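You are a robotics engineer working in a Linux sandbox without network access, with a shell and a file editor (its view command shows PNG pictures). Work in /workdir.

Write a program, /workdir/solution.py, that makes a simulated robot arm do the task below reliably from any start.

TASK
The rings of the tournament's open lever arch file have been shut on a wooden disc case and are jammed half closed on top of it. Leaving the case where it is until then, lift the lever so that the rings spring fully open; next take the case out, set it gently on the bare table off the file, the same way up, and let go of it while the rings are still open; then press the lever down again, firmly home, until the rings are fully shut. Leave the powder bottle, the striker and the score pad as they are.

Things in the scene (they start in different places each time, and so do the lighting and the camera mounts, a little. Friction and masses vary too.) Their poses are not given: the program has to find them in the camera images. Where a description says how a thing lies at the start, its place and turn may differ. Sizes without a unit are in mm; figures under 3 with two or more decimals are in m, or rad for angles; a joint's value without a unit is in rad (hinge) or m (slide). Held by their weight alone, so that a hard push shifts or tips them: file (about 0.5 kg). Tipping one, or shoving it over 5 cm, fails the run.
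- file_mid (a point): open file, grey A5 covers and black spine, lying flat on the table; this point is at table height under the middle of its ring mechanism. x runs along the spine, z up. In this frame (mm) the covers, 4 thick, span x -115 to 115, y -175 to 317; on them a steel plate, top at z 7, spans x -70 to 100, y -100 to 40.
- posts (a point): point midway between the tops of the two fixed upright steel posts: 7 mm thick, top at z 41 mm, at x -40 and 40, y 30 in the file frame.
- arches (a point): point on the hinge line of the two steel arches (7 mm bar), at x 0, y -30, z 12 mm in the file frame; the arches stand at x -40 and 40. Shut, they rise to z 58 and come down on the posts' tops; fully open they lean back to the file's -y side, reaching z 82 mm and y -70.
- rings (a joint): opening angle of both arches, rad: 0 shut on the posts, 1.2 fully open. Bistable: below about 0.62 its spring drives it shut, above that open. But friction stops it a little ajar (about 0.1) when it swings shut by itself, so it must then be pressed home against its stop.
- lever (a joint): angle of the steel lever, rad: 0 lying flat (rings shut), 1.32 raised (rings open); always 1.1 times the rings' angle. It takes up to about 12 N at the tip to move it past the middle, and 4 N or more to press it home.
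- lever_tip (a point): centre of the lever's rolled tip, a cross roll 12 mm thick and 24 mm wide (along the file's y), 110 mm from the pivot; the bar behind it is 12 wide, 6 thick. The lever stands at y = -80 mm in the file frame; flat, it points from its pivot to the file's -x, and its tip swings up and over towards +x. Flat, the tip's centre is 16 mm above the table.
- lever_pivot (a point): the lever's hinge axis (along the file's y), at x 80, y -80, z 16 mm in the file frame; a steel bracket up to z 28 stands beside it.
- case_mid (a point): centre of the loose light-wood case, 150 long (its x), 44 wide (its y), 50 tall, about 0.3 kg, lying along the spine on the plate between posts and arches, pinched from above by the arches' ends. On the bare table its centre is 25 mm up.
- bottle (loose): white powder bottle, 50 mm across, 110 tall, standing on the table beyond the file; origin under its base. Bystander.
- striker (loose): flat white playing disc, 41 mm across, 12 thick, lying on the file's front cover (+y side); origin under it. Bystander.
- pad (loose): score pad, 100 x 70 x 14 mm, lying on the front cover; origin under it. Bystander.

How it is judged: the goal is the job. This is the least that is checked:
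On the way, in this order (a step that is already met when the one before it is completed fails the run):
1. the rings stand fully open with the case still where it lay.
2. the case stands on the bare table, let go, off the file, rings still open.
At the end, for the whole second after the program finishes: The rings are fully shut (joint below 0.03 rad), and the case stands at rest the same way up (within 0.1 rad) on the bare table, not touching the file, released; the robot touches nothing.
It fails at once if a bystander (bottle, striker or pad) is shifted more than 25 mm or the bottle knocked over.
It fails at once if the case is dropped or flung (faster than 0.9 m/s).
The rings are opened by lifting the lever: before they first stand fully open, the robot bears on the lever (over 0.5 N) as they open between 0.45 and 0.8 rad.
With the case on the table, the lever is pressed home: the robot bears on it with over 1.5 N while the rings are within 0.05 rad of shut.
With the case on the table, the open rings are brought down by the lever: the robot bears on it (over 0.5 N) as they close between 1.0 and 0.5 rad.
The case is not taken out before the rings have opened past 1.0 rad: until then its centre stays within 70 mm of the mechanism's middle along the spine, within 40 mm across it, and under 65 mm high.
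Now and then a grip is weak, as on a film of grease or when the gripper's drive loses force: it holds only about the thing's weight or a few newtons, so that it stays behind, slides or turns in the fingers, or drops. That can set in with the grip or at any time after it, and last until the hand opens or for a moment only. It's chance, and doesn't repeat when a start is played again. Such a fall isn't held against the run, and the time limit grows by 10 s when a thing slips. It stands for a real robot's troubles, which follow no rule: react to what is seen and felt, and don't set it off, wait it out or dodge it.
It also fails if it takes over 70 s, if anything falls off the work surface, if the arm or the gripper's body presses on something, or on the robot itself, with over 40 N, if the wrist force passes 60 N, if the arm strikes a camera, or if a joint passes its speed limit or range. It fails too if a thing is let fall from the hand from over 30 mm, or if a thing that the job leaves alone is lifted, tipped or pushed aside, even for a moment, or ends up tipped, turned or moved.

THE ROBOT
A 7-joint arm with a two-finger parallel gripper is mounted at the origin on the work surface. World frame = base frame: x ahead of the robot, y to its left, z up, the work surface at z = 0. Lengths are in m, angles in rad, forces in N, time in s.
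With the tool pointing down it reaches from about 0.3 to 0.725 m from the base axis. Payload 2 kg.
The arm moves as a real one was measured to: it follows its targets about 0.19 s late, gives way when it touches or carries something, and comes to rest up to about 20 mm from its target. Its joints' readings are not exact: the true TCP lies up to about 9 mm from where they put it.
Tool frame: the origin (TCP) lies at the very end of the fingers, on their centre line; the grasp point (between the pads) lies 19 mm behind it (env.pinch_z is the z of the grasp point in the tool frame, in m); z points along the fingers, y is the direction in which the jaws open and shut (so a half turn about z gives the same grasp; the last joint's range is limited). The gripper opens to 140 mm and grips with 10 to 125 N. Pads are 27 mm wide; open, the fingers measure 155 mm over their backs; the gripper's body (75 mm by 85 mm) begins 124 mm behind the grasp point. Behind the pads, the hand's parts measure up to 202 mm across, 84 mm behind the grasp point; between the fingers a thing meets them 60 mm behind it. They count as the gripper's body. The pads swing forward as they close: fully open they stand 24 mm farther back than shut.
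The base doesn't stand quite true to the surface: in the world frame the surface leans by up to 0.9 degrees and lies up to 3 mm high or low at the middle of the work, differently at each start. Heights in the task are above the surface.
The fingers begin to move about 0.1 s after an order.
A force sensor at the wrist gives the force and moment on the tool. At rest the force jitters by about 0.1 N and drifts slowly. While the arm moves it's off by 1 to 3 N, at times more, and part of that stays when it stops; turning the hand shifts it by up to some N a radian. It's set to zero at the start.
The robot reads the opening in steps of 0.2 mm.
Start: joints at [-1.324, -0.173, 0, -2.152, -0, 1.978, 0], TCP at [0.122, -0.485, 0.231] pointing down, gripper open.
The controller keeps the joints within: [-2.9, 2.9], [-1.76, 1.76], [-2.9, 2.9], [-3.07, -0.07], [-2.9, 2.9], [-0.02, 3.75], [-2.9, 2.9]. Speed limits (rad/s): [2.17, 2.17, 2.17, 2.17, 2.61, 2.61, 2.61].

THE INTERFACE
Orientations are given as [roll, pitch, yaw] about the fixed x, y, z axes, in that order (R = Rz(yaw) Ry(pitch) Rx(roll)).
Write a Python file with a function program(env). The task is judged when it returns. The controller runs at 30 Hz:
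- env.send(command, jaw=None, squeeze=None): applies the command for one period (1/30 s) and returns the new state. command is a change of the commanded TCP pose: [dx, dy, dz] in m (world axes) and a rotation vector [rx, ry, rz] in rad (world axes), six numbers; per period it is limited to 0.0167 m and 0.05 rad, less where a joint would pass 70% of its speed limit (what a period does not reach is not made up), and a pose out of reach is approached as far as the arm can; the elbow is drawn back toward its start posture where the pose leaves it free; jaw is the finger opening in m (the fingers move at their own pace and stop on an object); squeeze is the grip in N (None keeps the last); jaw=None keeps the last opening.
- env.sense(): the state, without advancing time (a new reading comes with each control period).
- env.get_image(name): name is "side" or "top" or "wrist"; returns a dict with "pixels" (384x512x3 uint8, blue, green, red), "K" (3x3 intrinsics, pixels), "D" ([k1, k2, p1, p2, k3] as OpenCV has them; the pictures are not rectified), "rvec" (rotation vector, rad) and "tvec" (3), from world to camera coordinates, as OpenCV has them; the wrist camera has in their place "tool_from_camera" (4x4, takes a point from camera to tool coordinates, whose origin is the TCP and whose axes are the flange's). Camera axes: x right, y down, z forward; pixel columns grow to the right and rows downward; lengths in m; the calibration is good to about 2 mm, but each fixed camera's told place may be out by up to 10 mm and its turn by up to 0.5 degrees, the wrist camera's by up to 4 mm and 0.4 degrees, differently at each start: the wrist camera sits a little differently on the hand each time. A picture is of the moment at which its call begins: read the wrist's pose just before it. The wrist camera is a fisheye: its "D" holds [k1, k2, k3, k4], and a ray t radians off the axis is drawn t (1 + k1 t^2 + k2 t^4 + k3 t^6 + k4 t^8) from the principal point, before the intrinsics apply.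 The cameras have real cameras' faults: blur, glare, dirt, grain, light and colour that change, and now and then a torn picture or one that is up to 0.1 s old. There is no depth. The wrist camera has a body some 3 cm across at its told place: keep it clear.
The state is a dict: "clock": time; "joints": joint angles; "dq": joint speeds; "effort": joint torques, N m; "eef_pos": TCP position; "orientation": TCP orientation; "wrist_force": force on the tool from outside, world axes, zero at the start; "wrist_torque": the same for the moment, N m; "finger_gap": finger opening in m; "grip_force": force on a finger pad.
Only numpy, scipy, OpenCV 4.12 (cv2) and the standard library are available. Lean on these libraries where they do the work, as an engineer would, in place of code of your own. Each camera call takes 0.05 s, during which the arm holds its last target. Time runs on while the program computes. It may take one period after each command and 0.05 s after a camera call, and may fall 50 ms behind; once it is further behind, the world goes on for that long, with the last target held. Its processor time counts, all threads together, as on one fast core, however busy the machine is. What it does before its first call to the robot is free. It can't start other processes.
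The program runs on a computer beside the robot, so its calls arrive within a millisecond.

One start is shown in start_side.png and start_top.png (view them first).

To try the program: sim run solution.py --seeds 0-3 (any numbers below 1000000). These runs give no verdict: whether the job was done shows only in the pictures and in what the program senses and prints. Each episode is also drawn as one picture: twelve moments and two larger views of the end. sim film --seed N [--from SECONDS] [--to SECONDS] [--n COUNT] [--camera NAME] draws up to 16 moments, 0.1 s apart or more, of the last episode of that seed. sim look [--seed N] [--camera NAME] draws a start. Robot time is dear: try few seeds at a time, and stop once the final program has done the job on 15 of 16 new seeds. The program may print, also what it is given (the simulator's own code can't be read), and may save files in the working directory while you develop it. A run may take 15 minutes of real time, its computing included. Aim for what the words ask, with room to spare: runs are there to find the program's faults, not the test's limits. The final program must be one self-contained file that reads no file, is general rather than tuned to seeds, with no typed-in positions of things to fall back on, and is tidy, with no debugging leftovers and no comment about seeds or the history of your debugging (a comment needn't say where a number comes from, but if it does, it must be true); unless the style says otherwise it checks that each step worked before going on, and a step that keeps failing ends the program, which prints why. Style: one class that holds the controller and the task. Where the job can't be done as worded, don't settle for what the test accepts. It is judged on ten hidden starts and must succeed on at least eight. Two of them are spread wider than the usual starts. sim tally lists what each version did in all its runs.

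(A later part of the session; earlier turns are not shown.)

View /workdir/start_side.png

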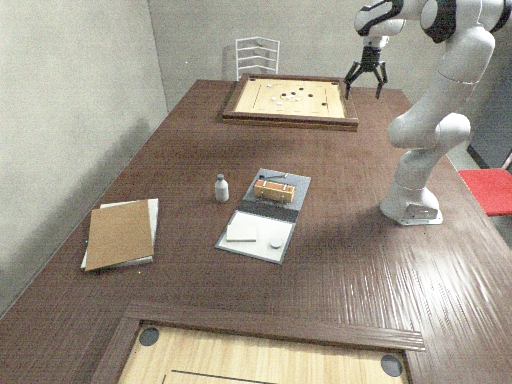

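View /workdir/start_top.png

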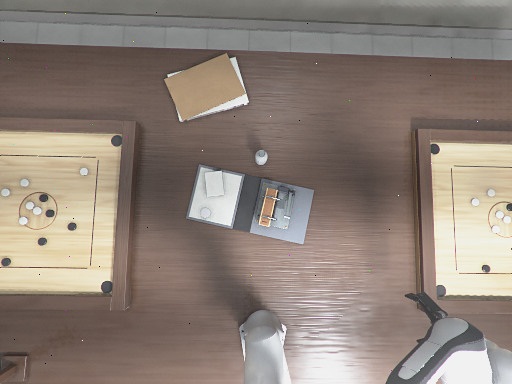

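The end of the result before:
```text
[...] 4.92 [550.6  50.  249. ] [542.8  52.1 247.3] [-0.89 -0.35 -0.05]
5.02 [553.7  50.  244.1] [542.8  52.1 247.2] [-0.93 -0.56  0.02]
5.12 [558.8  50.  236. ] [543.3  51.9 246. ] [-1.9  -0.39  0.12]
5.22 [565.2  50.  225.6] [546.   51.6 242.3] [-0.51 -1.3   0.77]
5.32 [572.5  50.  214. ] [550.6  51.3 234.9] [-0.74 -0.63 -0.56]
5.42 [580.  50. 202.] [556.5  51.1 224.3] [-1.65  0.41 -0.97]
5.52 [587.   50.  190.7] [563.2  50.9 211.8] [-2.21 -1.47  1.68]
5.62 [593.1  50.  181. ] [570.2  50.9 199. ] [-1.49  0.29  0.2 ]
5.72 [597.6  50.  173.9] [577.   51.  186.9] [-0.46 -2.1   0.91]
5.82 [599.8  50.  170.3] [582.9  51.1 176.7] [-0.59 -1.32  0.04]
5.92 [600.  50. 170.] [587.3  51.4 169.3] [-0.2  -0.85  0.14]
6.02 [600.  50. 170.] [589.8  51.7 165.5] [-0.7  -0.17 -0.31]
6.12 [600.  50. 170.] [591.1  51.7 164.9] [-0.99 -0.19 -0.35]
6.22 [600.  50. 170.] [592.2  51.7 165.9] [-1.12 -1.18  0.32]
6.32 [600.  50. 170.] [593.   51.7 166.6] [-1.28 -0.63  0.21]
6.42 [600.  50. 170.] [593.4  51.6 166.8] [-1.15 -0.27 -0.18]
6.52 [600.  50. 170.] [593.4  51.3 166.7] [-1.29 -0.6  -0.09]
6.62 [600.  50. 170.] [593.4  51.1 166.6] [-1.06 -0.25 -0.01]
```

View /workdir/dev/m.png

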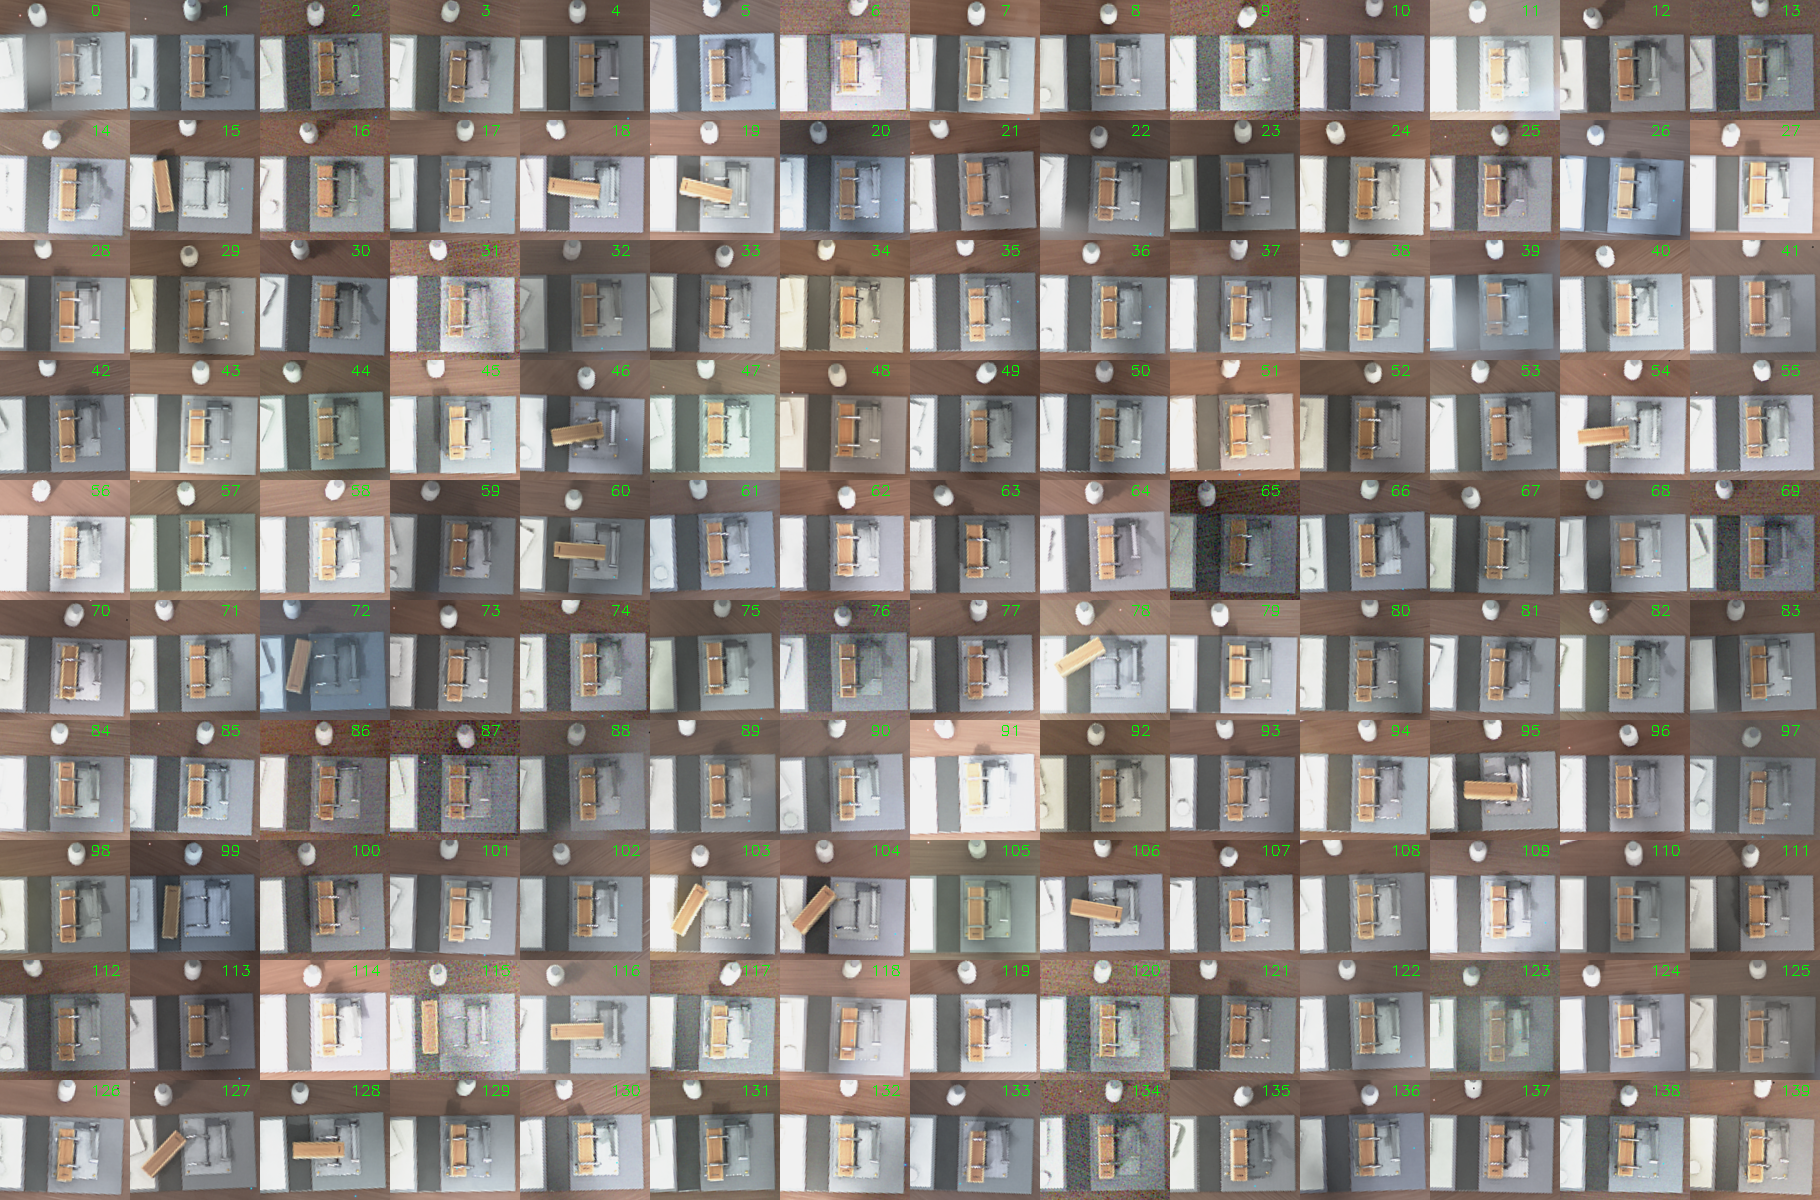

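```bash
cd /workdir; cat > dev/w.py <<'E'
import cv2,numpy as np,pickle
from scipy.spatial.transform import Rotation as Ro
log,shots=pickle.load(open('dev/explore.pkl','rb'))
W=[s for s in shots if s[0]=='wrist']
def cam(s):
    T=np.eye(4);T[:3,:3]=Ro.from_euler('xyz',s[1]['orientation']).as_matrix();T[:3,3]=s[1]['eef_pos'];return T@s[2]['tool_from_camera']
def proj(s,P,T):
    T=np.linalg.inv(T);Q=P.reshape(-1,3)@T[:3,:3].T+T[:3,3]
    return cv2.fisheye.projectPoints(Q[None],np.zeros(3),np.zeros(3),s[2]['K'],s[2]['D'])[0].reshape(P.shape[:-1]+(2,)).astype('f')
s=W[3]
px=(np.array([[782-640,252],[1214-640,186],[1234-640,371],[835-640,463]])+.5)/2-.5+[100,20]
n=cv2.fisheye.undistortPoints(px[None],s[2]['K'],s[2]['D'])
O=np.array([[-115,-175,4],[-115,317,4],[115,317,4],[115,-175,4]])/1e3
_,r,t=cv2.solvePnP(O,n,np.eye(3),None)
F=np.eye(4);F[:3,:3]=cv2.Rodrigues(r)[0];F[:3,3]=t.ravel();F=cam(s)@F;print(F.round(4))
X,Y=np.meshgrid(np.arange(-.15,.15,.0004),np.arange(-.2,.35,.0004),indexing='ij')
P=np.dstack([X,Y,0*X+.004])@F[:3,:3].T+F[:3,3]
o=cv2.remap(s[2]['pixels'],proj(s,P,cam(s)),None,2)
lab=cv2.cvtColor(o,cv2.COLOR_BGR2Lab).astype('f');yl=np.clip((lab[...,2]-lab[...,1])*5+80,0,255).astype('u1')
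out=[]
for s in (W[5],W[7]):
    im=cv2.resize(s[2]['pixels'][185:260,200:290],None,fx=8,fy=8,interpolation=2);g=s[1]['finger_gap']/2
    for sg in(-1,1):
      for x in(-.0135,.0135):
        for y in(g,g+.0075):
          for z in(0,-.03):
            p=(proj(s,np.array([[x,sg*y,z]]),s[2]['tool_from_camera'])[0]-[200,185]+.5)*8
            cv2.circle(im,tuple(p.astype(int)),2,(0,0,255) if z==0 else (0,255,0),-1)
    out.append(im)
cv2.imwrite('dev/m.png',np.vstack([np.hstack([o,cv2.cvtColor(yl[:,300:725],8)]),np.hstack(out+[np.zeros((600,360,3),'u1')])]))
E
python3 dev/w.py
```

View /workdir/dev/m.png

```text
[[ 0.9782 -0.2072 -0.0143  0.5815]
 [ 0.2073  0.9782  0.0121  0.09  ]
 [ 0.0115 -0.0148  0.9998  0.0065]
 [ 0.      0.      0.      1.    ]]
```

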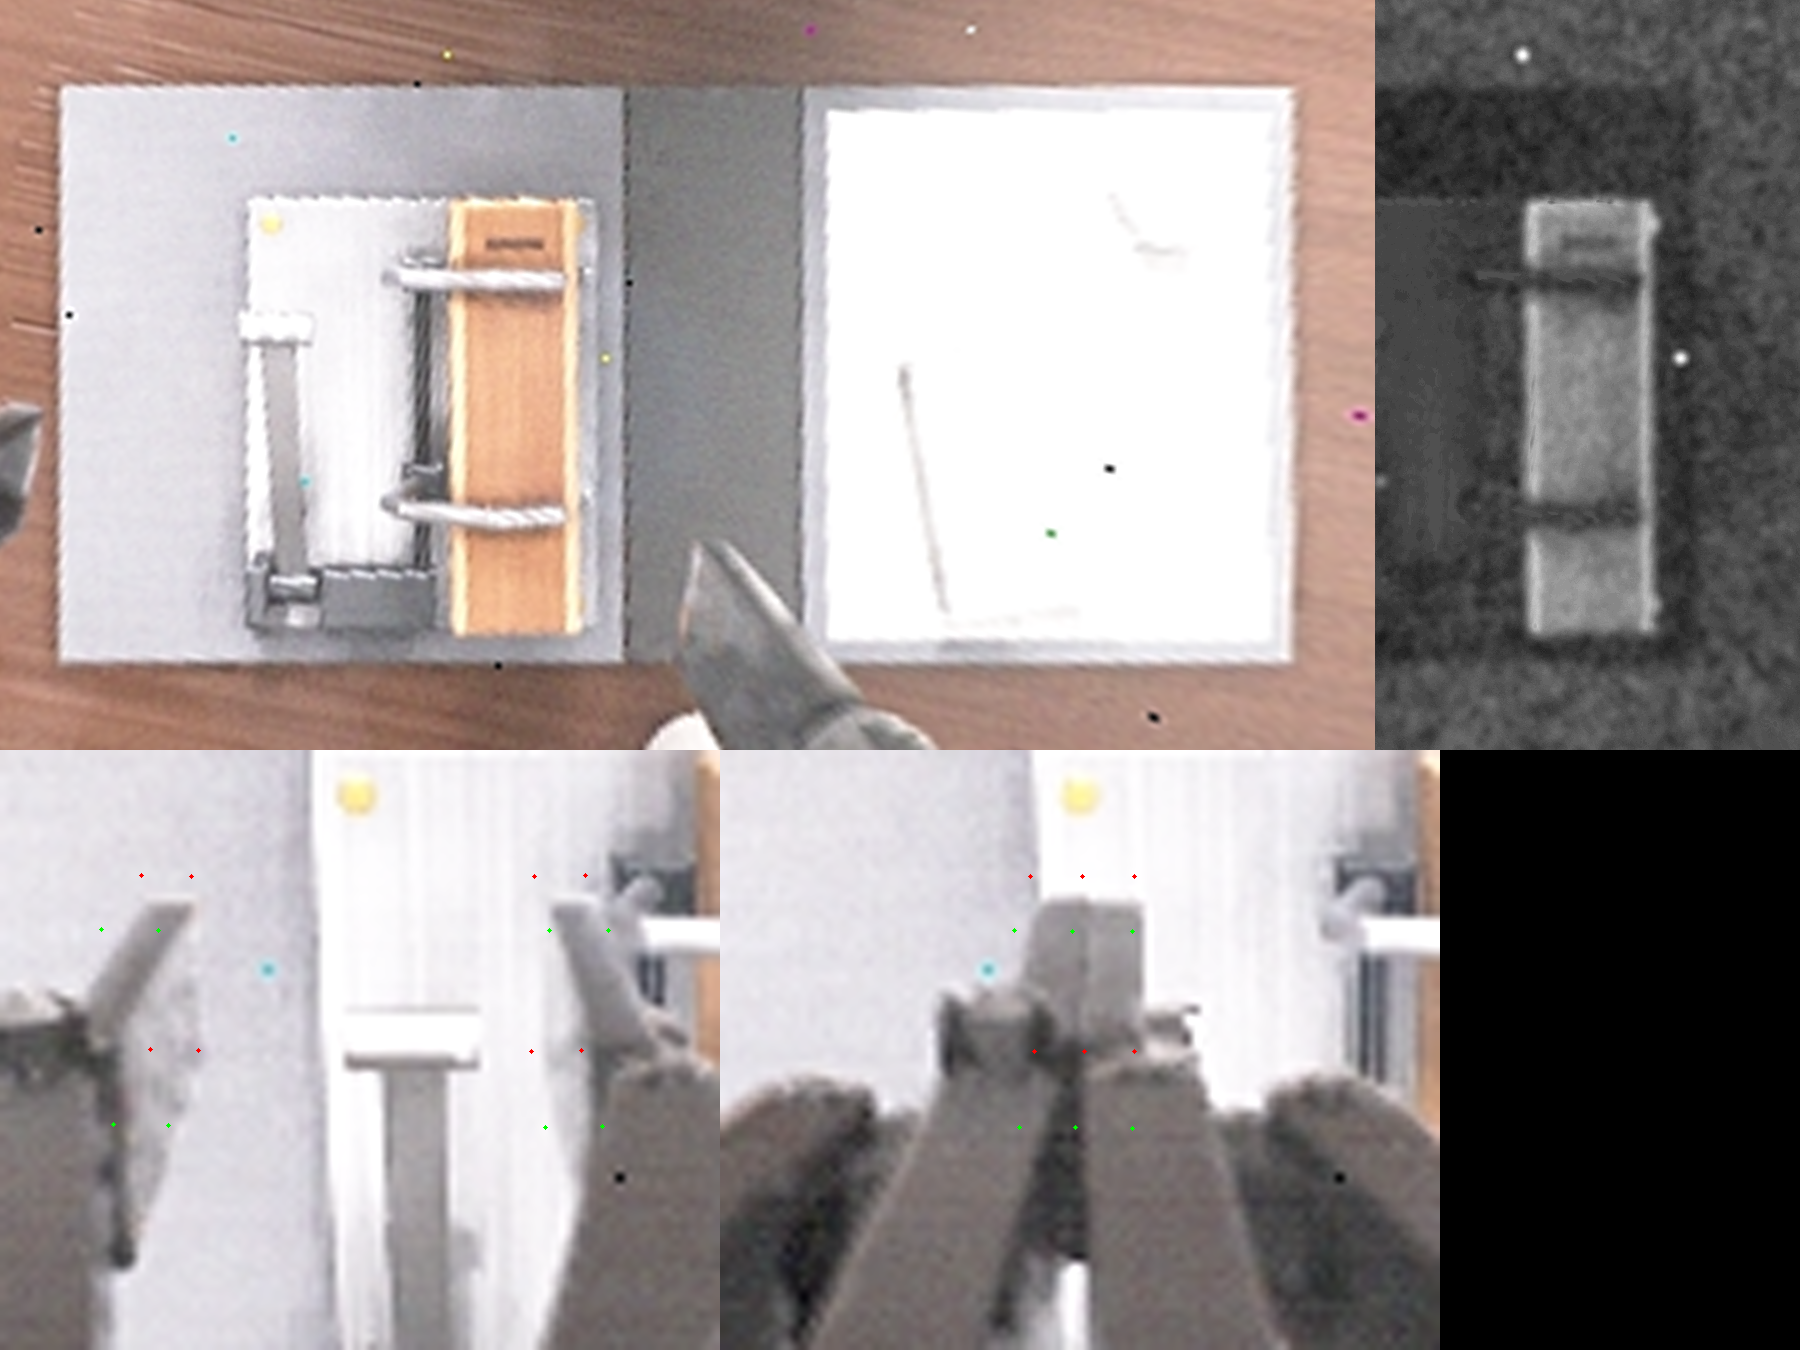

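```bash
cd /workdir; cat > solution.py <<'E'
"""Open a lever arch file, move the disc case from it to the table, and shut the rings.

Poses are 4x4 matrices. Lengths are in metres; the file's geometry is in the file frame.
"""
from collections import deque
from itertools import product
from types import SimpleNamespace

import cv2
import numpy as np
from scipy.optimize import least_squares
from scipy.spatial.transform import Rotation

MM = 1e-3
DT = 1 / 30

# File
COVER_X, COVER_Y, COVER_Z = (-0.115, 0.115), (-0.175, 0.317), 0.004
SPINE_Y = (0.0505, 0.121)
PLATE_Z = 0.007
RING_X, POST_Y = 0.040, 0.030
HINGE_YZ = np.array([-30, 12]) * MM
ARCH_YZ = np.array([[-30, 20], [-30, 41], [-15, 53], [15, 53], [30, 41]]) * MM
PIVOT = np.array([80, -80, 16]) * MM
LEVER_LENGTH, BAR_WIDTH, ROLL_WIDTH, ROLL_RADIUS = 0.110, 0.012, 0.024, 0.006
LEVER_OPEN, LEVER_PER_RING = 1.32, 1.1

# Case
CASE_SIZE = np.array([150, 44, 50]) * MM

# Hand
PAD_WIDTH, PAD_THICKNESS = 0.027, 0.0075
POINT_DOWN = np.diag([1.0, -1.0, -1.0, 1.0])

# Arm servo
LAG_PERIODS = 6
GAIN_P, GAIN_I = 0.5, 4.0
FORCE_LIMIT = 30.0

ATTEMPTS = 4


class LeverArchTask:
    """Perception, arm control and the steps of the job. Failures raise RuntimeError."""

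    def __init__(self, env):
        cv2.setNumThreads(1)
        self.env = env
        self.state = env.sense()
        self.ref = self.tcp                 # where the TCP should be
        self.command = self.tcp             # the arm's target, which includes the servo's correction
        self.trail = deque([self.ref], maxlen=LAG_PERIODS + 1)
        self.trim = np.zeros(6)
        self.forces = deque([self.state["wrist_force"]], maxlen=15)
        self.jaw = self.squeeze = None
        self.camera_shift = np.zeros(3)     # correction of the wrist camera's place on the hand
        self.file = None                    # pose of the file in the world
        self.case = None                    # pose of the case in the file frame
        self.lever = None                   # angle of the lever

    # ------------------------------------------------------------------ geometry

    @staticmethod
    def pose(xyz, yaw=0.0):
        c, s = np.cos(yaw), np.sin(yaw)
        return np.array([[c, -s, 0, xyz[0]], [s, c, 0, xyz[1]], [0, 0, 1, xyz[2]], [0, 0, 0, 1]])

    @staticmethod
    def yaw_of(pose):
        return np.arctan2(pose[1, 0], pose[0, 0])

    @staticmethod
    def transform(pose, points):
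        return np.asarray(points) @ pose[:3, :3].T + pose[:3, 3]

    @staticmethod
    def shifted(pose, change):
        """The pose moved by [dx, dy, dz, rotation vector], turning about its own origin."""
        moved = pose.copy()
        moved[:3, 3] += change[:3]
        moved[:3, :3] = Rotation.from_rotvec(change[3:]).as_matrix() @ pose[:3, :3]
        return moved

    @staticmethod
    def change(start, end):
        """The inverse of shifted(): what takes start to end."""
        turn = Rotation.from_matrix(end[:3, :3] @ start[:3, :3].T)
        return np.r_[end[:3, 3] - start[:3, 3], turn.as_rotvec()]

    @staticmethod
    def roll_centre(angle):
        return PIVOT + LEVER_LENGTH * np.array([-np.cos(angle), 0, np.sin(angle)])

    def hand_at(self, xyz, yaw=0.0):
        """World pose of the hand pointing down with its TCP at a place in the file frame."""
        return self.file @ self.pose(xyz, yaw) @ POINT_DOWN

    @property
    def hand_xyz(self):
        """The TCP's place in the file frame."""
        return self.transform(np.linalg.inv(self.file), self.state["eef_pos"])

    # ------------------------------------------------------------------ arm and hand

    @property
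    def tcp(self):
        pose = self.pose(self.state["eef_pos"])
        pose[:3, :3] = Rotation.from_euler("xyz", self.state["orientation"]).as_matrix()
        return pose

    @property
    def gap(self):
        return self.state["finger_gap"]

    def force(self, periods=3):
        return np.mean(list(self.forces)[-periods:], axis=0)

    def send(self, delta):
        self.command = self.shifted(self.command, delta)
        self.state = self.env.send(delta, jaw=self.jaw, squeeze=self.squeeze)
        self.forces.append(self.state["wrist_force"])

    def servo(self, ref):
        """One period of PI control on the reference, delayed by the arm's lag."""
        self.ref = ref
        self.trail.append(ref)
        error = self.change(self.tcp, self.trail[0])
        speed = np.linalg.norm(ref[:3, 3] - self.trail[0][:3, 3]) / (LAG_PERIODS * DT)
        bound = np.repeat([0.035, 0.1], 3)
        self.trim = np.clip(self.trim + GAIN_I * DT * error / (1 + (speed / 0.1) ** 2), -bound, bound)
        delta = self.change(self.command, self.shifted(ref, self.trim + GAIN_P * error))
        self.send(delta / max(1, np.linalg.norm(delta[:3]) / 0.016, np.linalg.norm(delta[3:]) / 0.045))

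    def halt(self):
        """Make the present pose the reference."""
        self.ref = self.tcp
        self.trail.extend([self.ref] * self.trail.maxlen)

    def follow(self, path, seconds, until=None, ramp=0.3):
        """Track path(0..1) with a trapezoidal speed. Returns True if until() stopped it."""
        count = max(2, round((seconds + ramp) / DT))
        times = (np.arange(count) + 0.5) * DT
        speeds = np.minimum(ramp, np.minimum(times, times[::-1]))
        for share in np.cumsum(speeds) / speeds.sum():
            self.servo(path(share))
            if until and until():
                self.halt()
                return True
            if np.linalg.norm(self.force()) > FORCE_LIMIT:
                self.halt()
                raise RuntimeError("the hand ran into something")
        return False

    def move(self, goal, speed=0.25, until=None):
        """Move in a straight line. Returns True if until() stopped it."""
        start = self.ref
        way = self.change(start, goal)
        seconds = max(np.linalg.norm(way[:3]) / speed, np.linalg.norm(way[3:]) / 1.1)
        return self.follow(lambda share: self.shifted(start, share * way), seconds, until, 0.2 + speed)

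    def rise(self, height, speed=0.15):
        self.move(self.pose(height * self.file[:3, 2]) @ self.ref, speed)

    def settle(self, tolerance=1.5 * MM, timeout=1.2):
        """Servo until the TCP stays on the reference."""
        good = 0
        for _ in range(round(timeout / DT)):
            self.servo(self.ref)
            good = good + 1 if np.linalg.norm(self.change(self.tcp, self.ref)[:3]) < tolerance else 0
            if good >= 3:
                break

    def rest(self, periods=4):
        """Hold the target until the arm has been still for some periods."""
        still = 0
        for _ in range(periods + 30):
            self.send(np.zeros(6))
            still = still + 1 if np.abs(self.state["dq"]).max() < 0.015 else 0
            if still >= periods:
                break

    def set_jaw(self, opening, squeeze=None):
        """Order an opening and wait until the fingers reach it or stop on something."""
        self.jaw, self.squeeze = opening, squeeze
        gaps = deque(maxlen=7)
        for _ in range(60):
            self.send(np.zeros(6))
            gaps.append(self.gap)
            if abs(self.gap - opening) < MM or (len(gaps) == gaps.maxlen and np.ptp(gaps) < 0.5 * MM):
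                break

    def pushed_up(self, newtons):
        """A stop condition: the upward force on the hand has grown by so much from now."""
        before = self.force(6)[2]
        return lambda: self.force()[2] - before > newtons

    # ------------------------------------------------------------------ pictures

    def look(self, camera, frames=3):
        """A calibrated Lab picture. The median of several frames removes tears and grain."""
        tcp = self.tcp
        shots = [self.env.get_image(camera) for _ in range(frames)]
        shot = shots[0]
        pixels = np.sort([s["pixels"] for s in shots], axis=0)[frames // 2]
        lab = cv2.cvtColor(pixels, cv2.COLOR_BGR2Lab).astype(np.float32)
        view = SimpleNamespace(lab=cv2.GaussianBlur(lab, (0, 0), 0.7), K=shot["K"], D=shot["D"], tcp=tcp,
                               fisheye=camera == "wrist", clear=np.ones(lab.shape[:2], np.float32))
        view.wood = view.lab[..., 2] - view.lab[..., 1]     # yellow less red: high on the case only
        if view.fisheye:
            view.from_world = np.linalg.inv(tcp @ self.pose(self.camera_shift) @ shot["tool_from_camera"])
            self.mask_hand(view)
        else:
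            view.from_world = self.shifted(np.eye(4), np.r_[shot["tvec"], shot["rvec"]])
        return view

    def mask_hand(self, view):
        """Mark the pixels hidden by the pads, the finger links and the gripper's body."""
        half = self.gap / 2 / MM
        back = 24 * (half / 70) ** 3
        # Cross sections in the tool frame (mm): half width in x, inner y, outer y, z.
        sections = [(17, half - 3, half + 11, 3 - back), (19, half - 3, half + 14, -45 - back),
                    (24, half - 5, half + 40, -62 - back), (26, 0, 70 + half / 2, -110),
                    (42, 0, 70 + half / 2, -150)]
        for side, pair in product((-1, 1), zip(sections, sections[1:])):
            corners = [(x, side * y, z) for w, y0, y1, z in pair for x in (-w, w) for y in (y0, y1)]
            pixels = self.project(view, view.tcp, np.array(corners) * MM)
            cv2.fillConvexPoly(view.clear, cv2.convexHull(np.int32(pixels.round())), 0)

    def project(self, view, frame, points):
        """Pixels of points given in a frame."""
        rays = self.transform(view.from_world @ frame, points).reshape(1, -1, 3)
        if view.fisheye:
            pixels = cv2.fisheye.distortPoints(rays[..., :2] / rays[..., 2:], view.K, view.D)
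        else:
            pixels = cv2.projectPoints(rays, np.zeros(3), np.zeros(3), view.K, view.D)[0]
        return pixels.reshape(np.shape(points)[:-1] + (2,))

    @staticmethod
    def sample(image, pixels):
        grid = np.float32(pixels).reshape(-1, pixels.shape[-2], 2)
        values = cv2.remap(image, grid, None, cv2.INTER_LINEAR, borderMode=cv2.BORDER_REPLICATE)
        return values.reshape(pixels.shape[:-1] + image.shape[2:])

    @staticmethod
    def edge_points(edges, count):
        """Points along each (start, end) edge: edges x count x 3."""
        edges = np.asarray(edges)
        shares = ((np.arange(count) + 0.5) / count)[:, None]
        return edges[..., :1, :] * (1 - shares) + edges[..., 1:, :] * shares

    @staticmethod
    def split(edges, length):
        """The edges cut into pieces of about this length."""
        pieces = []
        for start, end in np.asarray(edges):
            cuts = np.linspace(start, end, max(1, round(np.linalg.norm(end - start) / length)) + 1)
            pieces.extend(zip(cuts, cuts[1:]))
        return np.array(pieces)

    def project_edges(self, view, frame, edges):
        """Pixels along each edge, and the edge's unit normal in the picture."""
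        pixels = self.project(view, frame, self.edge_points(edges, 7))
        along = pixels[..., -1:, :] - pixels[..., :1, :]
        return pixels, along[..., ::-1] * [1, -1] / (np.linalg.norm(along, axis=-1, keepdims=True) + 1e-9)

    def colour_step(self, view, pixels, normals):
        """How much the colour changes across each edge."""
        step = self.sample(view.lab, pixels + normals) - self.sample(view.lab, pixels - normals)
        return np.linalg.norm(step.mean(axis=-2) * [1, 2.5, 2.5], axis=-1)

    def wood_step(self, view, pixels, normals):
        """How much more like the case the inside of each edge is than its outside."""
        step = self.sample(view.wood, pixels - normals) - self.sample(view.wood, pixels + normals)
        return 3 * step.mean(axis=-1)

    def fit_edges(self, view, pose, edges, step, reaches, spread):
        """Refine a pose so that the edges lie on steps in the picture.

        reaches are the search distances (pixels) of the successive passes, spread the expected
        error of the given pose. Returns the pose and the share of visible edges that fit.
        """
        change = np.zeros(6)
        middles = edges.mean(axis=1)
        for reach in reaches:
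            pixels, normals = self.project_edges(view, self.shifted(pose, change), edges)
            offsets = np.arange(-reach, reach + 0.1, 0.25)
            scan = pixels + offsets[:, None, None, None] * normals
            strength = cv2.GaussianBlur(step(view, scan, normals), (1, 7), 0)
            visible = self.sample(view.clear, scan).min(axis=(0, 2)) > 0.5
            used = visible & (strength.max(axis=0) > 5)
            if used.sum() < 6:
                return pose, 0.0
            normal = normals[used, 0]
            found = pixels[used, 3] + offsets[strength.argmax(axis=0)[used], None] * normal

            def misfit(scaled):
                model = self.project(view, self.shifted(pose, scaled * spread), middles[used])
                return np.r_[((model - found) * normal).sum(axis=1), 0.3 * scaled]

            fit = least_squares(misfit, change / spread, loss="cauchy", f_scale=0.25 * reach, max_nfev=10)
            change = fit.x * spread
        return self.shifted(pose, change), (np.abs(fit.fun[:-6]) < 1).sum() / visible.sum()

    def match(self, view, frame, xs, ys, yaws, radius, layers):
        """Best pose in a plane for a flat pattern, by correlation with the rectified picture.

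        layers pairs each picture channel with a function of (x, y) that draws the pattern in it.
        """
        cell = xs[1] - xs[0]
        half = round(radius / cell)
        grid = np.stack(np.meshgrid(xs, ys, [0.0], indexing="ij"), axis=-1)[:, :, 0]
        pixels = self.project(view, frame, grid)
        flats = [self.sample(channel, pixels) for channel, _ in layers]
        u, v = np.mgrid[-half:half + 1, -half:half + 1] * cell
        best_score, best_pose = -np.inf, None
        for yaw in yaws:
            x, y = np.cos(yaw) * u + np.sin(yaw) * v, np.cos(yaw) * v - np.sin(yaw) * u
            scores = sum(cv2.matchTemplate(flat, np.float32(draw(x, y)), cv2.TM_CCOEFF_NORMED)
                         for flat, (_, draw) in zip(flats, layers)) / len(layers)
            _, score, _, (j, i) = cv2.minMaxLoc(scores)
            if score > best_score:
                best_score, best_pose = score, frame @ self.pose(grid[i + half, j + half], yaw)
        return best_pose, best_score

    # ------------------------------------------------------------------ finding things

    def file_edges(self):
        across = [[(x, y, COVER_Z) for x in COVER_X] for y in COVER_Y + SPINE_Y]
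        along = [[(x, y, COVER_Z) for y in COVER_Y] for x in COVER_X]
        return self.split(across + along, 0.018)

    def find_file(self, view):
        """Rough pose of the file from above: greyer than the table, and grey, black, white in turn."""
        middle = np.mean(COVER_Y)

        def inside(x, y):
            return (np.abs(x) < COVER_X[1]) & (np.abs(y) < COVER_Y[1] - middle)

        def lightness(x, y):
            return inside(x, y) * np.select([y + middle < edge for edge in SPINE_Y], [0.35, -0.4], 1.0)

        layers = [(view.lab[..., 0], lightness), (-view.lab[..., 1], inside)]
        centre, score = self.match(view, np.eye(4), np.arange(-0.05, 1.15, 0.008), np.arange(-0.7, 0.7, 0.008),
                                   np.radians(np.arange(-180, 180, 5)), 0.3, layers)
        if score < 0.45:
            return False
        self.file, _ = self.fit_edges(view, centre @ self.pose([0, -middle, 0]), self.file_edges(),
                                      self.colour_step, (5, 2), np.array([0.01, 0.01, 1e-5, 1e-5, 1e-5, 0.05]))
        return True

    def refine_file(self, view):
        """Fit the file's outline and spine in a wrist picture, which ties it to the hand."""
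        edges = self.file_edges()
        steps = np.arange(-0.032, 0.033, 0.004)
        shifts = np.array(list(product(steps, steps, [0.0])))
        pixels, normals = self.project_edges(view, self.file, edges[::2] + shifts[:, None, None])
        clear = self.sample(view.clear, pixels).min(axis=-1)
        scores = (np.sqrt(self.colour_step(view, pixels, 2.5 * normals)) * clear).sum(axis=1) / clear.sum(axis=1)
        level = self.pose(self.transform(self.file, shifts[scores.argmax()]), self.yaw_of(self.file))
        pose, share = self.fit_edges(view, level, edges, self.colour_step, (6, 3, 2),
                                     np.array([0.01, 0.01, 0.01, 0.01, 0.01, 0.03]))
        if share > 0.55:
            self.file = pose
        return share > 0.55

    def calibrate_camera(self, views):
        """Correct the wrist camera's place so that the shut fingertips appear where they are."""
        x, y = -PAD_WIDTH / 2, PAD_THICKNESS
        edges = np.array([[(x, -y, 0), (x, 0, 0)], [(x, 0, 0), (x, y, 0)],
                          [(x, -y, 0), (x, -y, -0.035)], [(x, y, 0), (x, y, -0.035)]])
        steps = np.arange(-6.5, 6.6, 0.5) * MM
        shifts = np.array(list(product(steps, steps, [0.0])))
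        scores = sum(np.sqrt(self.colour_step(view, *self.project_edges(view, view.tcp, edges - shifts[:, None, None])))
                     for view in views)
        self.camera_shift = shifts[scores.sum(axis=1).argmax()]

    def mechanism_edges(self, angle):
        """Outlines of the lever and the arches at a lever angle."""
        x_axis, y_axis, _ = np.eye(3)
        tip = self.roll_centre(angle)
        bar = PIVOT + np.linspace(0.45, 0.93, 4)[:, None] * (tip - PIVOT)
        roll = tip + np.outer([-1, 1], y_axis) * ROLL_WIDTH / 2
        ring = angle / LEVER_PER_RING
        arch = (ARCH_YZ - HINGE_YZ) @ [[np.cos(ring), np.sin(ring)], [-np.sin(ring), np.cos(ring)]] + HINGE_YZ
        lines = []
        for side in (-1, 1):
            lines += [bar + side * y_axis * BAR_WIDTH / 2, roll + side * x_axis * ROLL_RADIUS]
            lines += [np.insert(arch[2:], 0, x + side * 3.5 * MM, axis=1) for x in (-RING_X, RING_X)]
        return [edge for line in lines for edge in zip(line, line[1:])]

    def lever_scores(self, view, angles):
        edges = np.array([self.mechanism_edges(angle) for angle in angles])
        pixels, normals = self.project_edges(view, self.file, edges)
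        clear = self.sample(view.clear, pixels).min(axis=-1)
        return (np.sqrt(self.colour_step(view, pixels, normals)) * clear).sum(axis=1) / (clear.sum(axis=1) + 1)

    def find_lever(self, view):
        angles = np.linspace(0, LEVER_OPEN, 67)
        self.lever = angles[self.lever_scores(view, angles).argmax()]

    def find_case(self, view, near, floor):
        """Fit the case's outline, looking around a place (x, y) on a floor of this height."""
        def inside(x, y):
            return (np.abs(x) < CASE_SIZE[0] / 2) & (np.abs(y) < CASE_SIZE[1] / 2)

        span = np.arange(-0.22, 0.22, 0.004)
        lid = self.file @ self.pose([near[0], near[1], floor + CASE_SIZE[2]])
        wood = np.where(view.clear > 0, view.wood, np.median(view.wood[::8, ::8]))
        pose, score = self.match(view, lid, span, span, np.radians(np.arange(-90, 90, 5)), 0.088, [(wood, inside)])
        pose = pose @ self.pose([0, 0, -CASE_SIZE[2] / 2])
        corners = np.array(list(product((-0.5, 0.5), repeat=3))) * CASE_SIZE
        for reaches in ((8,), (4, 2.5)):
            hull = cv2.convexHull(np.float32(self.project(view, pose, corners)), returnPoints=False).ravel()
            outline = self.split(np.stack([corners[hull], corners[np.roll(hull, -1)]], axis=1), 0.015)
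            pose, share = self.fit_edges(view, pose, outline, self.wood_step, reaches,
                                         np.array([0.01, 0.01, 1e-5, 1e-5, 1e-5, 0.1]))
        found = score > 0.4 and share > 0.4
        if found:
            self.case = np.linalg.inv(self.file) @ pose
        return found

    def survey(self, case_near=None, floor=PLATE_Z):
        """Update the file and the lever, and the case if told where to look, from the wrist camera."""
        for _ in range(ATTEMPTS):
            self.rest()
            view = self.look("wrist")
            if self.refine_file(view) and (case_near is None or self.find_case(view, case_near, floor)):
                self.find_lever(view)
                return
            self.move(self.pose([-0.015, 0.015, 0.015]) @ self.ref)
        raise RuntimeError("the wrist camera cannot make out the file or the case")

    def view_mechanism(self, case_near=None):
        """Survey from above the rings, with the hand open so that it hides little."""
        self.jaw = 0.14
        self.move(self.hand_at([0.02, -0.02, 0.16]))
        self.survey(case_near)

    # ------------------------------------------------------------------ the job

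    def approach(self):
        """Find the file and go there, calibrating the wrist camera on the way."""
        self.jaw, self.squeeze = 0.0, 20
        self.send(np.zeros(6))
        if not any(self.find_file(self.look("top")) for _ in range(ATTEMPTS)):
            raise RuntimeError("the top camera does not show the file")
        views, times = [], [-np.inf]

        def photograph_fingers():
            if len(views) < 5 and self.gap < MM and self.state["clock"] > times[-1] + 0.2:
                views.append(self.look("wrist", frames=1))
                times.append(self.state["clock"])
            if len(views) == 5:
                self.jaw = 0.14

        self.move(self.hand_at([0.02, -0.02, 0.17]), 0.33, photograph_fingers)
        if views:
            self.calibrate_camera(views)
        self.set_jaw(0.14)
        self.view_mechanism(case_near=(0, 0.03))

    def swing_lever(self, end):
        """Pinch the lever's roll by its ends, carry it along its arc to an angle and let go."""
        start = self.lever
        tip = self.roll_centre(start)
        self.jaw = ROLL_WIDTH + 0.022
        self.move(self.hand_at([tip[0], tip[1], self.hand_xyz[2]]))
        self.move(self.hand_at(tip + [0, 0, 0.025]))
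        self.settle()
        if self.move(self.hand_at(tip - [0, 0, 0.012]), 0.05, self.pushed_up(4)):
            self.rise(0.002)
        self.settle()
        self.set_jaw(0.0, 25)

        def lost():
            return abs(self.gap - ROLL_WIDTH) > 0.005

        if not lost():
            hold = self.hand_xyz - tip
            self.follow(lambda share: self.hand_at(self.roll_centre(start + share * (end - start)) + hold),
                        abs(end - start) / 0.5, lost)
            self.settle(0.003, 0.4)
        if lost():
            print("The lever's tip is not between the fingers.")
        self.set_jaw(ROLL_WIDTH + 0.016)
        self.halt()

    def open_rings(self):
        for _ in range(ATTEMPTS):
            self.swing_lever(LEVER_OPEN - 0.1)
            self.rise(0.15 - self.hand_xyz[2])
            self.view_mechanism(case_near=self.case[:2, 3])
            if self.lever > LEVER_OPEN - 0.12:
                return
        raise RuntimeError("the rings do not stay open")

    def choose_spot(self, start):
        """The nearest place beside the file, within easy reach, to stand the case parallel to it."""
        before = [(COVER_X[0] - CASE_SIZE[0] / 2 - 0.035, y) for y in np.arange(-0.24, 0.07, 0.03)]
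        beside = [(start[0], COVER_Y[0] - CASE_SIZE[1] / 2 - 0.045)]

        def cost(spot):
            radius = np.hypot(*self.transform(self.file, [*spot, 0])[:2])
            return np.hypot(*np.subtract(spot, start)) + 20 * max(0, 0.36 - radius, radius - 0.68)

        return min(before + beside, key=cost)

    def carry_case(self):
        """One try at taking the case to the table. It travels low and is always set down by touch."""
        x, y, z = self.case[:3, 3]
        yaw = self.yaw_of(self.case)
        above_base = 0.018      # of the fingertips
        grip_x = np.clip(x, -0.014, 0.014) if abs(x) < 0.04 else x
        grip_z = z - CASE_SIZE[2] / 2 + above_base
        self.jaw = CASE_SIZE[1] + 0.026
        self.move(self.hand_at([grip_x, y, self.hand_xyz[2]], yaw))
        self.set_jaw(self.jaw)
        self.move(self.hand_at([grip_x, y, 0.09], yaw))
        self.settle(0.002)
        self.move(self.hand_at([grip_x, y, grip_z], yaw), 0.08, self.pushed_up(6))
        self.settle()
        self.rest()
        empty = self.force(4)
        self.set_jaw(0.0, 50)

        def trouble():
            return abs(self.gap - CASE_SIZE[1]) > 0.004 or np.linalg.norm((self.force() - empty)[:2]) > 9

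        low = PLATE_Z + above_base + 0.015
        out_x = -0.135
        spot = self.choose_spot((out_x, 0))
        dx = grip_x - x
        for point, speed in (((grip_x, -0.003), 0.05), ((out_x + dx, -0.003), 0.09), ((spot[0] + dx, spot[1]), 0.15)):
            if self.move(self.hand_at([*point, low]), speed, trouble):
                break
            self.settle(0.002, 0.8)
            self.rest()
            print("weight", empty - self.force(4))
        here = self.hand_xyz
        self.move(self.hand_at([here[0], here[1], above_base - 0.012]), 0.025, lambda: self.force()[2] > empty[2] + 2.5)
        self.settle(timeout=0.2)
        self.set_jaw(CASE_SIZE[1] + 0.026)
        self.halt()
        self.rise(0.15 - self.hand_xyz[2])
        self.jaw = 0.14
        self.survey(here[:2], 0.0)

    def move_case(self):
        self.carry_case()

    def press_home(self):
        """Press on the roll with the shut fingertips. True if it stopped firmly at the flat height."""
        tip = self.roll_centre(0.0)
        self.move(self.hand_at(tip + [0, 0, 0.04]))
        self.set_jaw(0.0, 60)
        self.settle()
        pressed = self.move(self.hand_at(tip - [0, 0, 0.006]), 0.025, self.pushed_up(12))
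        self.rest(8)
        height = self.hand_xyz[2] - tip[2] - ROLL_RADIUS
        print("press", pressed, height, self.force())
        self.rise(0.15 - self.hand_xyz[2])
        return pressed and abs(height) < 0.007

    def shut_rings(self):
        self.view_mechanism()
        for _ in range(ATTEMPTS):
            self.swing_lever(0.2)
            home = self.press_home()
            self.view_mechanism()
            return
        raise RuntimeError("the rings do not shut")

    def run(self):
        try:
            self.approach()
            self.open_rings()
            self.move_case()
            self.shut_rings()
            print("Done: the case is on the table and the rings are shut.")
        except RuntimeError as failure:
            print(f"Stopped: {failure}.")


def program(env):
    LeverArchTask(env).run()
E
cat > dev/tail.py <<'E'


# ---- development logging
import pickle, time as _time
class _Env:
    def __init__(s, env): s.env=env; s.log=[]; s.task=None; s.pinch_z=env.pinch_z; s.last=None
    def sense(s): return s.env.sense()
    def get_image(s,n):
        s.last=s.env.get_image(n); return s.last
    def send(s,d,jaw=None,squeeze=None):
        st=s.env.send(d,jaw=jaw,squeeze=squeeze); t=s.task
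        s.log.append((st,t.ref,t.command,t.file)); return st
def program(env):
    np.set_printoptions(precision=1,suppress=True)
    e=_Env(env); t=LeverArchTask(e); e.task=t; views=[]; ev=[]; fits=[]
    def wrap(name,after):
        f=getattr(t,name)
        def g(*a,**k):
            t0=t.state['clock']; r=f(*a,**k); ev.append((name,t0,t.state['clock'])); after(r,*a); return r
        setattr(t,name,g)
    P=lambda *a: print(f"{t.state['clock']:5.1f}",*a)
    wrap('look',lambda r,c,*a: views.append(dict(cam=c,view=r,t=t.state['clock'],prior=t.file,pix=e.last['pixels'],gap=t.gap)))
    wrap('fit_edges',lambda r,*a: fits.append(round(float(r[1]),2)))
    wrap('match',lambda r,*a: fits.append(('m',round(float(r[1]),2))))
    wrap('calibrate_camera',lambda r,v: P('cam',len(v),t.camera_shift*1e3))
    def sv(r,*a):
        views[-1].update(file=t.file,case=t.case,lever=t.lever)
        P('file',t.file[:3,3]*1e3,np.degrees(Rotation.from_matrix(t.file[:3,:3]).as_euler('xyz')),'case',t.case[:3,3]*1e3,f'{np.degrees(t.yaw_of(t.case)):.1f} lever {t.lever:.2f}',fits[-4:]); fits.clear()
    wrap('survey',sv)
    for n in('swing_lever','carry_case','press_home'): wrap(n,lambda *a:None)
    try: t.run()
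    finally:
        for v in views:
            d=vars(v['view']); d['lab']=d['lab'].astype('f2'); d['clear']=d['clear'].astype('u1'); d.pop('wood')
        name=f"dev/logs/{_time.time_ns()%10**9}_{int(views[0]['pix'].sum())%1000}.pkl"; print('LOG',name)
        pickle.dump((e.log,views,ev),open(name,'wb'))
E
cat > dev/go.sh <<'E'
cd /workdir; mkdir -p dev/logs; cat solution.py dev/tail.py > dev/run.py; sim run dev/run.py --seeds $1 > dev/out.txt; grep -v LOG dev/out.txt; cat dev/out.txt >> dev/all.txt
awk '/^seed [0-9]+:/{s=$2; sub(":","",s)} /LOG/{system("mv " $2 " dev/logs/s" s ".pkl")}' dev/out.txt
E
cat > dev/off.py <<'E'
import sys,pickle,time;sys.path.insert(0,'.')
from solution import *
np.set_printoptions(precision=3,suppress=True,linewidth=200)
log,shots=pickle.load(open('dev/explore.pkl','rb'))
class E:
    def sense(s): return shots[0][1]
    def get_image(s,n): return s.im
e=E();t=LeverArchTask(e)
def V(s): e.im=s[2];t.state=s[1];return t.look(s[0])
def T(f,*a):
    t0=time.process_time();r=f(*a);print('  ',f.__name__,round(time.process_time()-t0,3));return r
print(T(t.find_file,T(V,shots[0])),t.file[:3,3],t.yaw_of(t.file))
W=[s for s in shots if s[0]=='wrist']
T(t.calibrate_camera,[V(W[7])]);print(t.camera_shift)
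o=[]
for s in W[2:6]:
    v=V(s);print(T(t.refine_file,v),t.change(np.eye(4),t.file));print(T(t.find_case,v,(0,.03),.007),t.change(np.eye(4),t.case));T(t.find_lever,v);print(t.lever)
    im=s[2]['pixels'].copy();im[v.clear==0,1]=160;o.append(im)
cv2.imwrite('dev/m.png',np.hstack(o))
E
python3 dev/off.py
```

View /workdir/dev/m.png

```text
   V 0.115
   find_file 0.101
True [0.578 0.097 0.   ] 0.20265034280805805
   calibrate_camera 0.004
[-0.005  0.001  0.   ]
   refine_file 0.039
True [ 0.577  0.085  0.007 -0.012 -0.008  0.204]
   find_case 0.022
True [ 0.01   0.003  0.032  0.    -0.     0.001]
   find_lever 0.01
0.34
   refine_file 0.038
True [ 0.577  0.088  0.007 -0.012 -0.01   0.208]
   find_case 0.018
True [ 0.007  0.003  0.032 -0.     0.    -0.   ]
   find_lever 0.008
0.38
   refine_file 0.033
True [ 0.576  0.088  0.007 -0.012 -0.011  0.209]
   find_case 0.019
True [ 0.008  0.001  0.032 -0.001  0.001 -0.015]
   find_lever 0.009
0.5
   refine_file 0.034
True [ 0.575  0.089  0.007 -0.01  -0.011  0.21 ]
   find_case 0.02
False [ 0.008  0.001  0.032 -0.001  0.001 -0.015]
   find_lever 0.009
0.5
```

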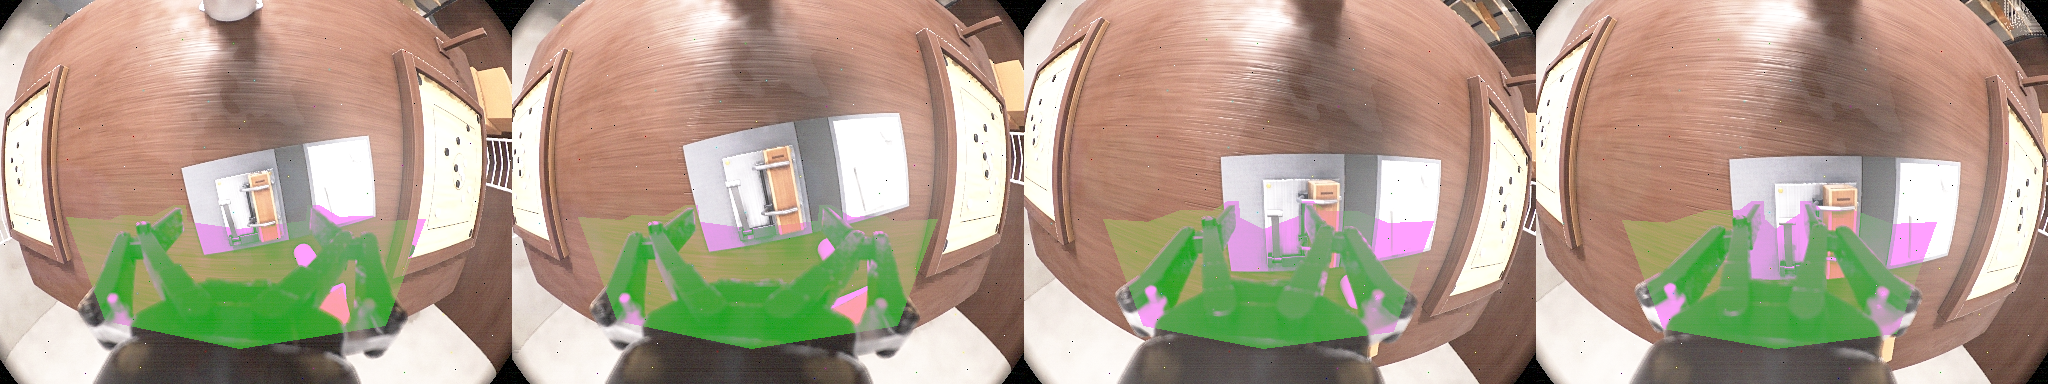

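```bash
cd /workdir; cat >> dev/off.py <<'E'
t.camera_shift=np.array([-.004,.001,0]);v=V(W[3])
px=np.array([[183,207],[183,228],[166,250],[182,266],[198,281],[240,279],[275,281],[320,243],[310,230],[310,207],[346,231],[372,232],[395,290],[140,221],[118,232],[82,300]],float)
n=cv2.fisheye.undistortPoints(px[None],v.K,v.D)[0];C=np.linalg.inv(v.from_world@v.tcp)
d=np.c_[n,np.ones(len(n))]@C[:3,:3].T;print(np.c_[px,(C[:3,3]+d*(-C[2,3]/d[:,2:]))*1e3].round())
E
python3 dev/off.py | tail -16
```

```text
[[ 183.  207.   -9.   77.    0.]
 [ 183.  228.   19.   80.    0.]
 [ 166.  250.   53.  110.    0.]
 [ 182.  266.   77.   90.    0.]
 [ 198.  281.  101.   70.    0.]
 [ 240.  279.   93.    9.    0.]
 [ 275.  281.   98.  -39.    0.]
 [ 320.  243.   40.  -96.    0.]
 [ 310.  230.   21.  -80.    0.]
 [ 310.  207.   -9.  -77.    0.]
 [ 346.  231.   25. -132.    0.]
 [ 372.  232.   30. -177.    0.]
 [ 395.  290.  159. -274.    0.]
 [ 140.  221.   12.  145.    0.]
 [ 118.  232.   33.  192.    0.]
 [  82.  300.  231.  397.    0.]]
```

```bash
cd /workdir; python3 - <<'E'
s=open('solution.py').read()
a=s.index('    def mask_hand'); b=s.index('    def project(')
s=s[:a]+'''    def mask_hand(self, view):
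        """Mark the pixels that the open hand hides."""
        outline = np.vstack([HAND_SHADOW, HAND_SHADOW[::-1] * [1, -1]])
        pixels = self.project(view, view.tcp, np.insert(outline, 2, 0, axis=1))
        cv2.fillPoly(view.clear, [np.int32(pixels.round())], 0)
        view.clear[round(pixels[:, 1].max()) - 15:] = 0

'''+s[b:]
s=s.replace('''POINT_DOWN = np.diag([1.0, -1.0, -1.0, 1.0])
''','''POINT_DOWN = np.diag([1.0, -1.0, -1.0, 1.0])
# Half the open hand's outline as the wrist camera sees it, cast on the tool's plane z = 0.
HAND_SHADOW = np.array([[86, 0], [86, 45], [42, 88], [20, 73], [-14, 73], [-14, 92], [6, 145], [24, 196],
                        [150, 340], [260, 440]]) * MM
''')
s=s.replace('[0.02, -0.02, 0.16]','[0.03, -0.02, 0.16]').replace('[0.02, -0.02, 0.17]','[0.03, -0.02, 0.17]')
open('solution.py','w').write(s)
E
grep -n HAND_SHADOW solution.py; python3 dev/off.py | head -18; bash dev/go.sh 0
cat > dev/tr.py <<'E'
import sys,pickle,numpy as np
np.set_printoptions(precision=1,suppress=True,linewidth=200,formatter={'float':lambda x:f'{x:6.1f}'})
log,views,ev=pickle.load(open(f'dev/logs/s{sys.argv[1]}.pkl','rb'))
print([(n,round(a,1),round(b,1)) for n,a,b in ev if n in('swing_lever','carry_case','press_home')])
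a,b,k=float(sys.argv[2]),float(sys.argv[3]),int(sys.argv[4])
L=[l for l in log if a<=l[0]['clock']<=b and l[3] is not None]
for i in range(0,len(L),k):
    s,r,c,F=L[i];I=np.linalg.inv(F);f=lambda p:(I[:3,:3]@p+I[:3,3])*1e3
    fo=np.mean([l[0]['wrist_force'] for l in L[max(0,i-2):i+1]],0)
    print(f"{s['clock']:5.2f}",f(s['eef_pos']),'e',f(r[:3,3])-f(s['eef_pos']),'c',f(c[:3,3])-f(s['eef_pos']),'F',I[:3,:3]@fo,f"{s['finger_gap']*1e3:.1f} {s['grip_force']:.0f}")
E
```

```text
35:HAND_SHADOW = np.array([[86, 0], [86, 45], [42, 88], [20, 73], [-14, 73], [-14, 92], [6, 145], [24, 196],
221:        outline = np.vstack([HAND_SHADOW, HAND_SHADOW[::-1] * [1, -1]])
   V 0.13
   find_file 0.107
True [0.578 0.097 0.   ] 0.20265034280805805
   calibrate_camera 0.004
[-0.005  0.001  0.   ]
   refine_file 0.044
True [ 0.578  0.085  0.008 -0.012 -0.011  0.205]
   find_case 0.021
True [ 0.009  0.003  0.032  0.    -0.     0.006]
   find_lever 0.009
0.34
   refine_file 0.039
True [ 0.577  0.088  0.007 -0.011 -0.011  0.208]
   find_case 0.024
True [ 0.007  0.003  0.032  0.    -0.     0.005]
   find_lever 0.012
0.38
   refine_file 0.044
seed 0: ran (36.64 s, 0.16 s of it while the program computed)
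  peaks (forces smoothed over 0.04 s; joint_speed as a share of its limit): {'wrist_N': 13.26, 'joint_speed': 0.46}
  printed:
      3.4 cam 5 [-2.  1.  0.]
      5.1 file [580.   88.7   7.8] [-0.7 -0.7 11.9] case [ 6.7  2.5 32. ] 0.4 lever 0.32 [1.0, ('m', 0.83), 0.92, 0.92]
     14.2 file [571.4  85.6   7.6] [-0.5 -0.8 10.2] case [ 7.2  3.  32. ] 0.4 lever 1.30 [1.0, ('m', 0.92), 0.92, 0.92]
    weight [ 0.  -0.3  3.6]
    weight [-0.9 -0.7  3. ]
    weight [-0.6 -2.   3.7]
     28.1 file [618.9  74.1  14.9] [ 0.   0.  -2.7] case [-256.  -94.   25.] 10.0 lever 0.00 [1.0, ('m', 0.81), 0.47, 0.53]
    Stopped: the wrist camera cannot make out the file or the case.
seed 0 drawn, picture: /workdir/pics/film_2_0.png
1 run
```

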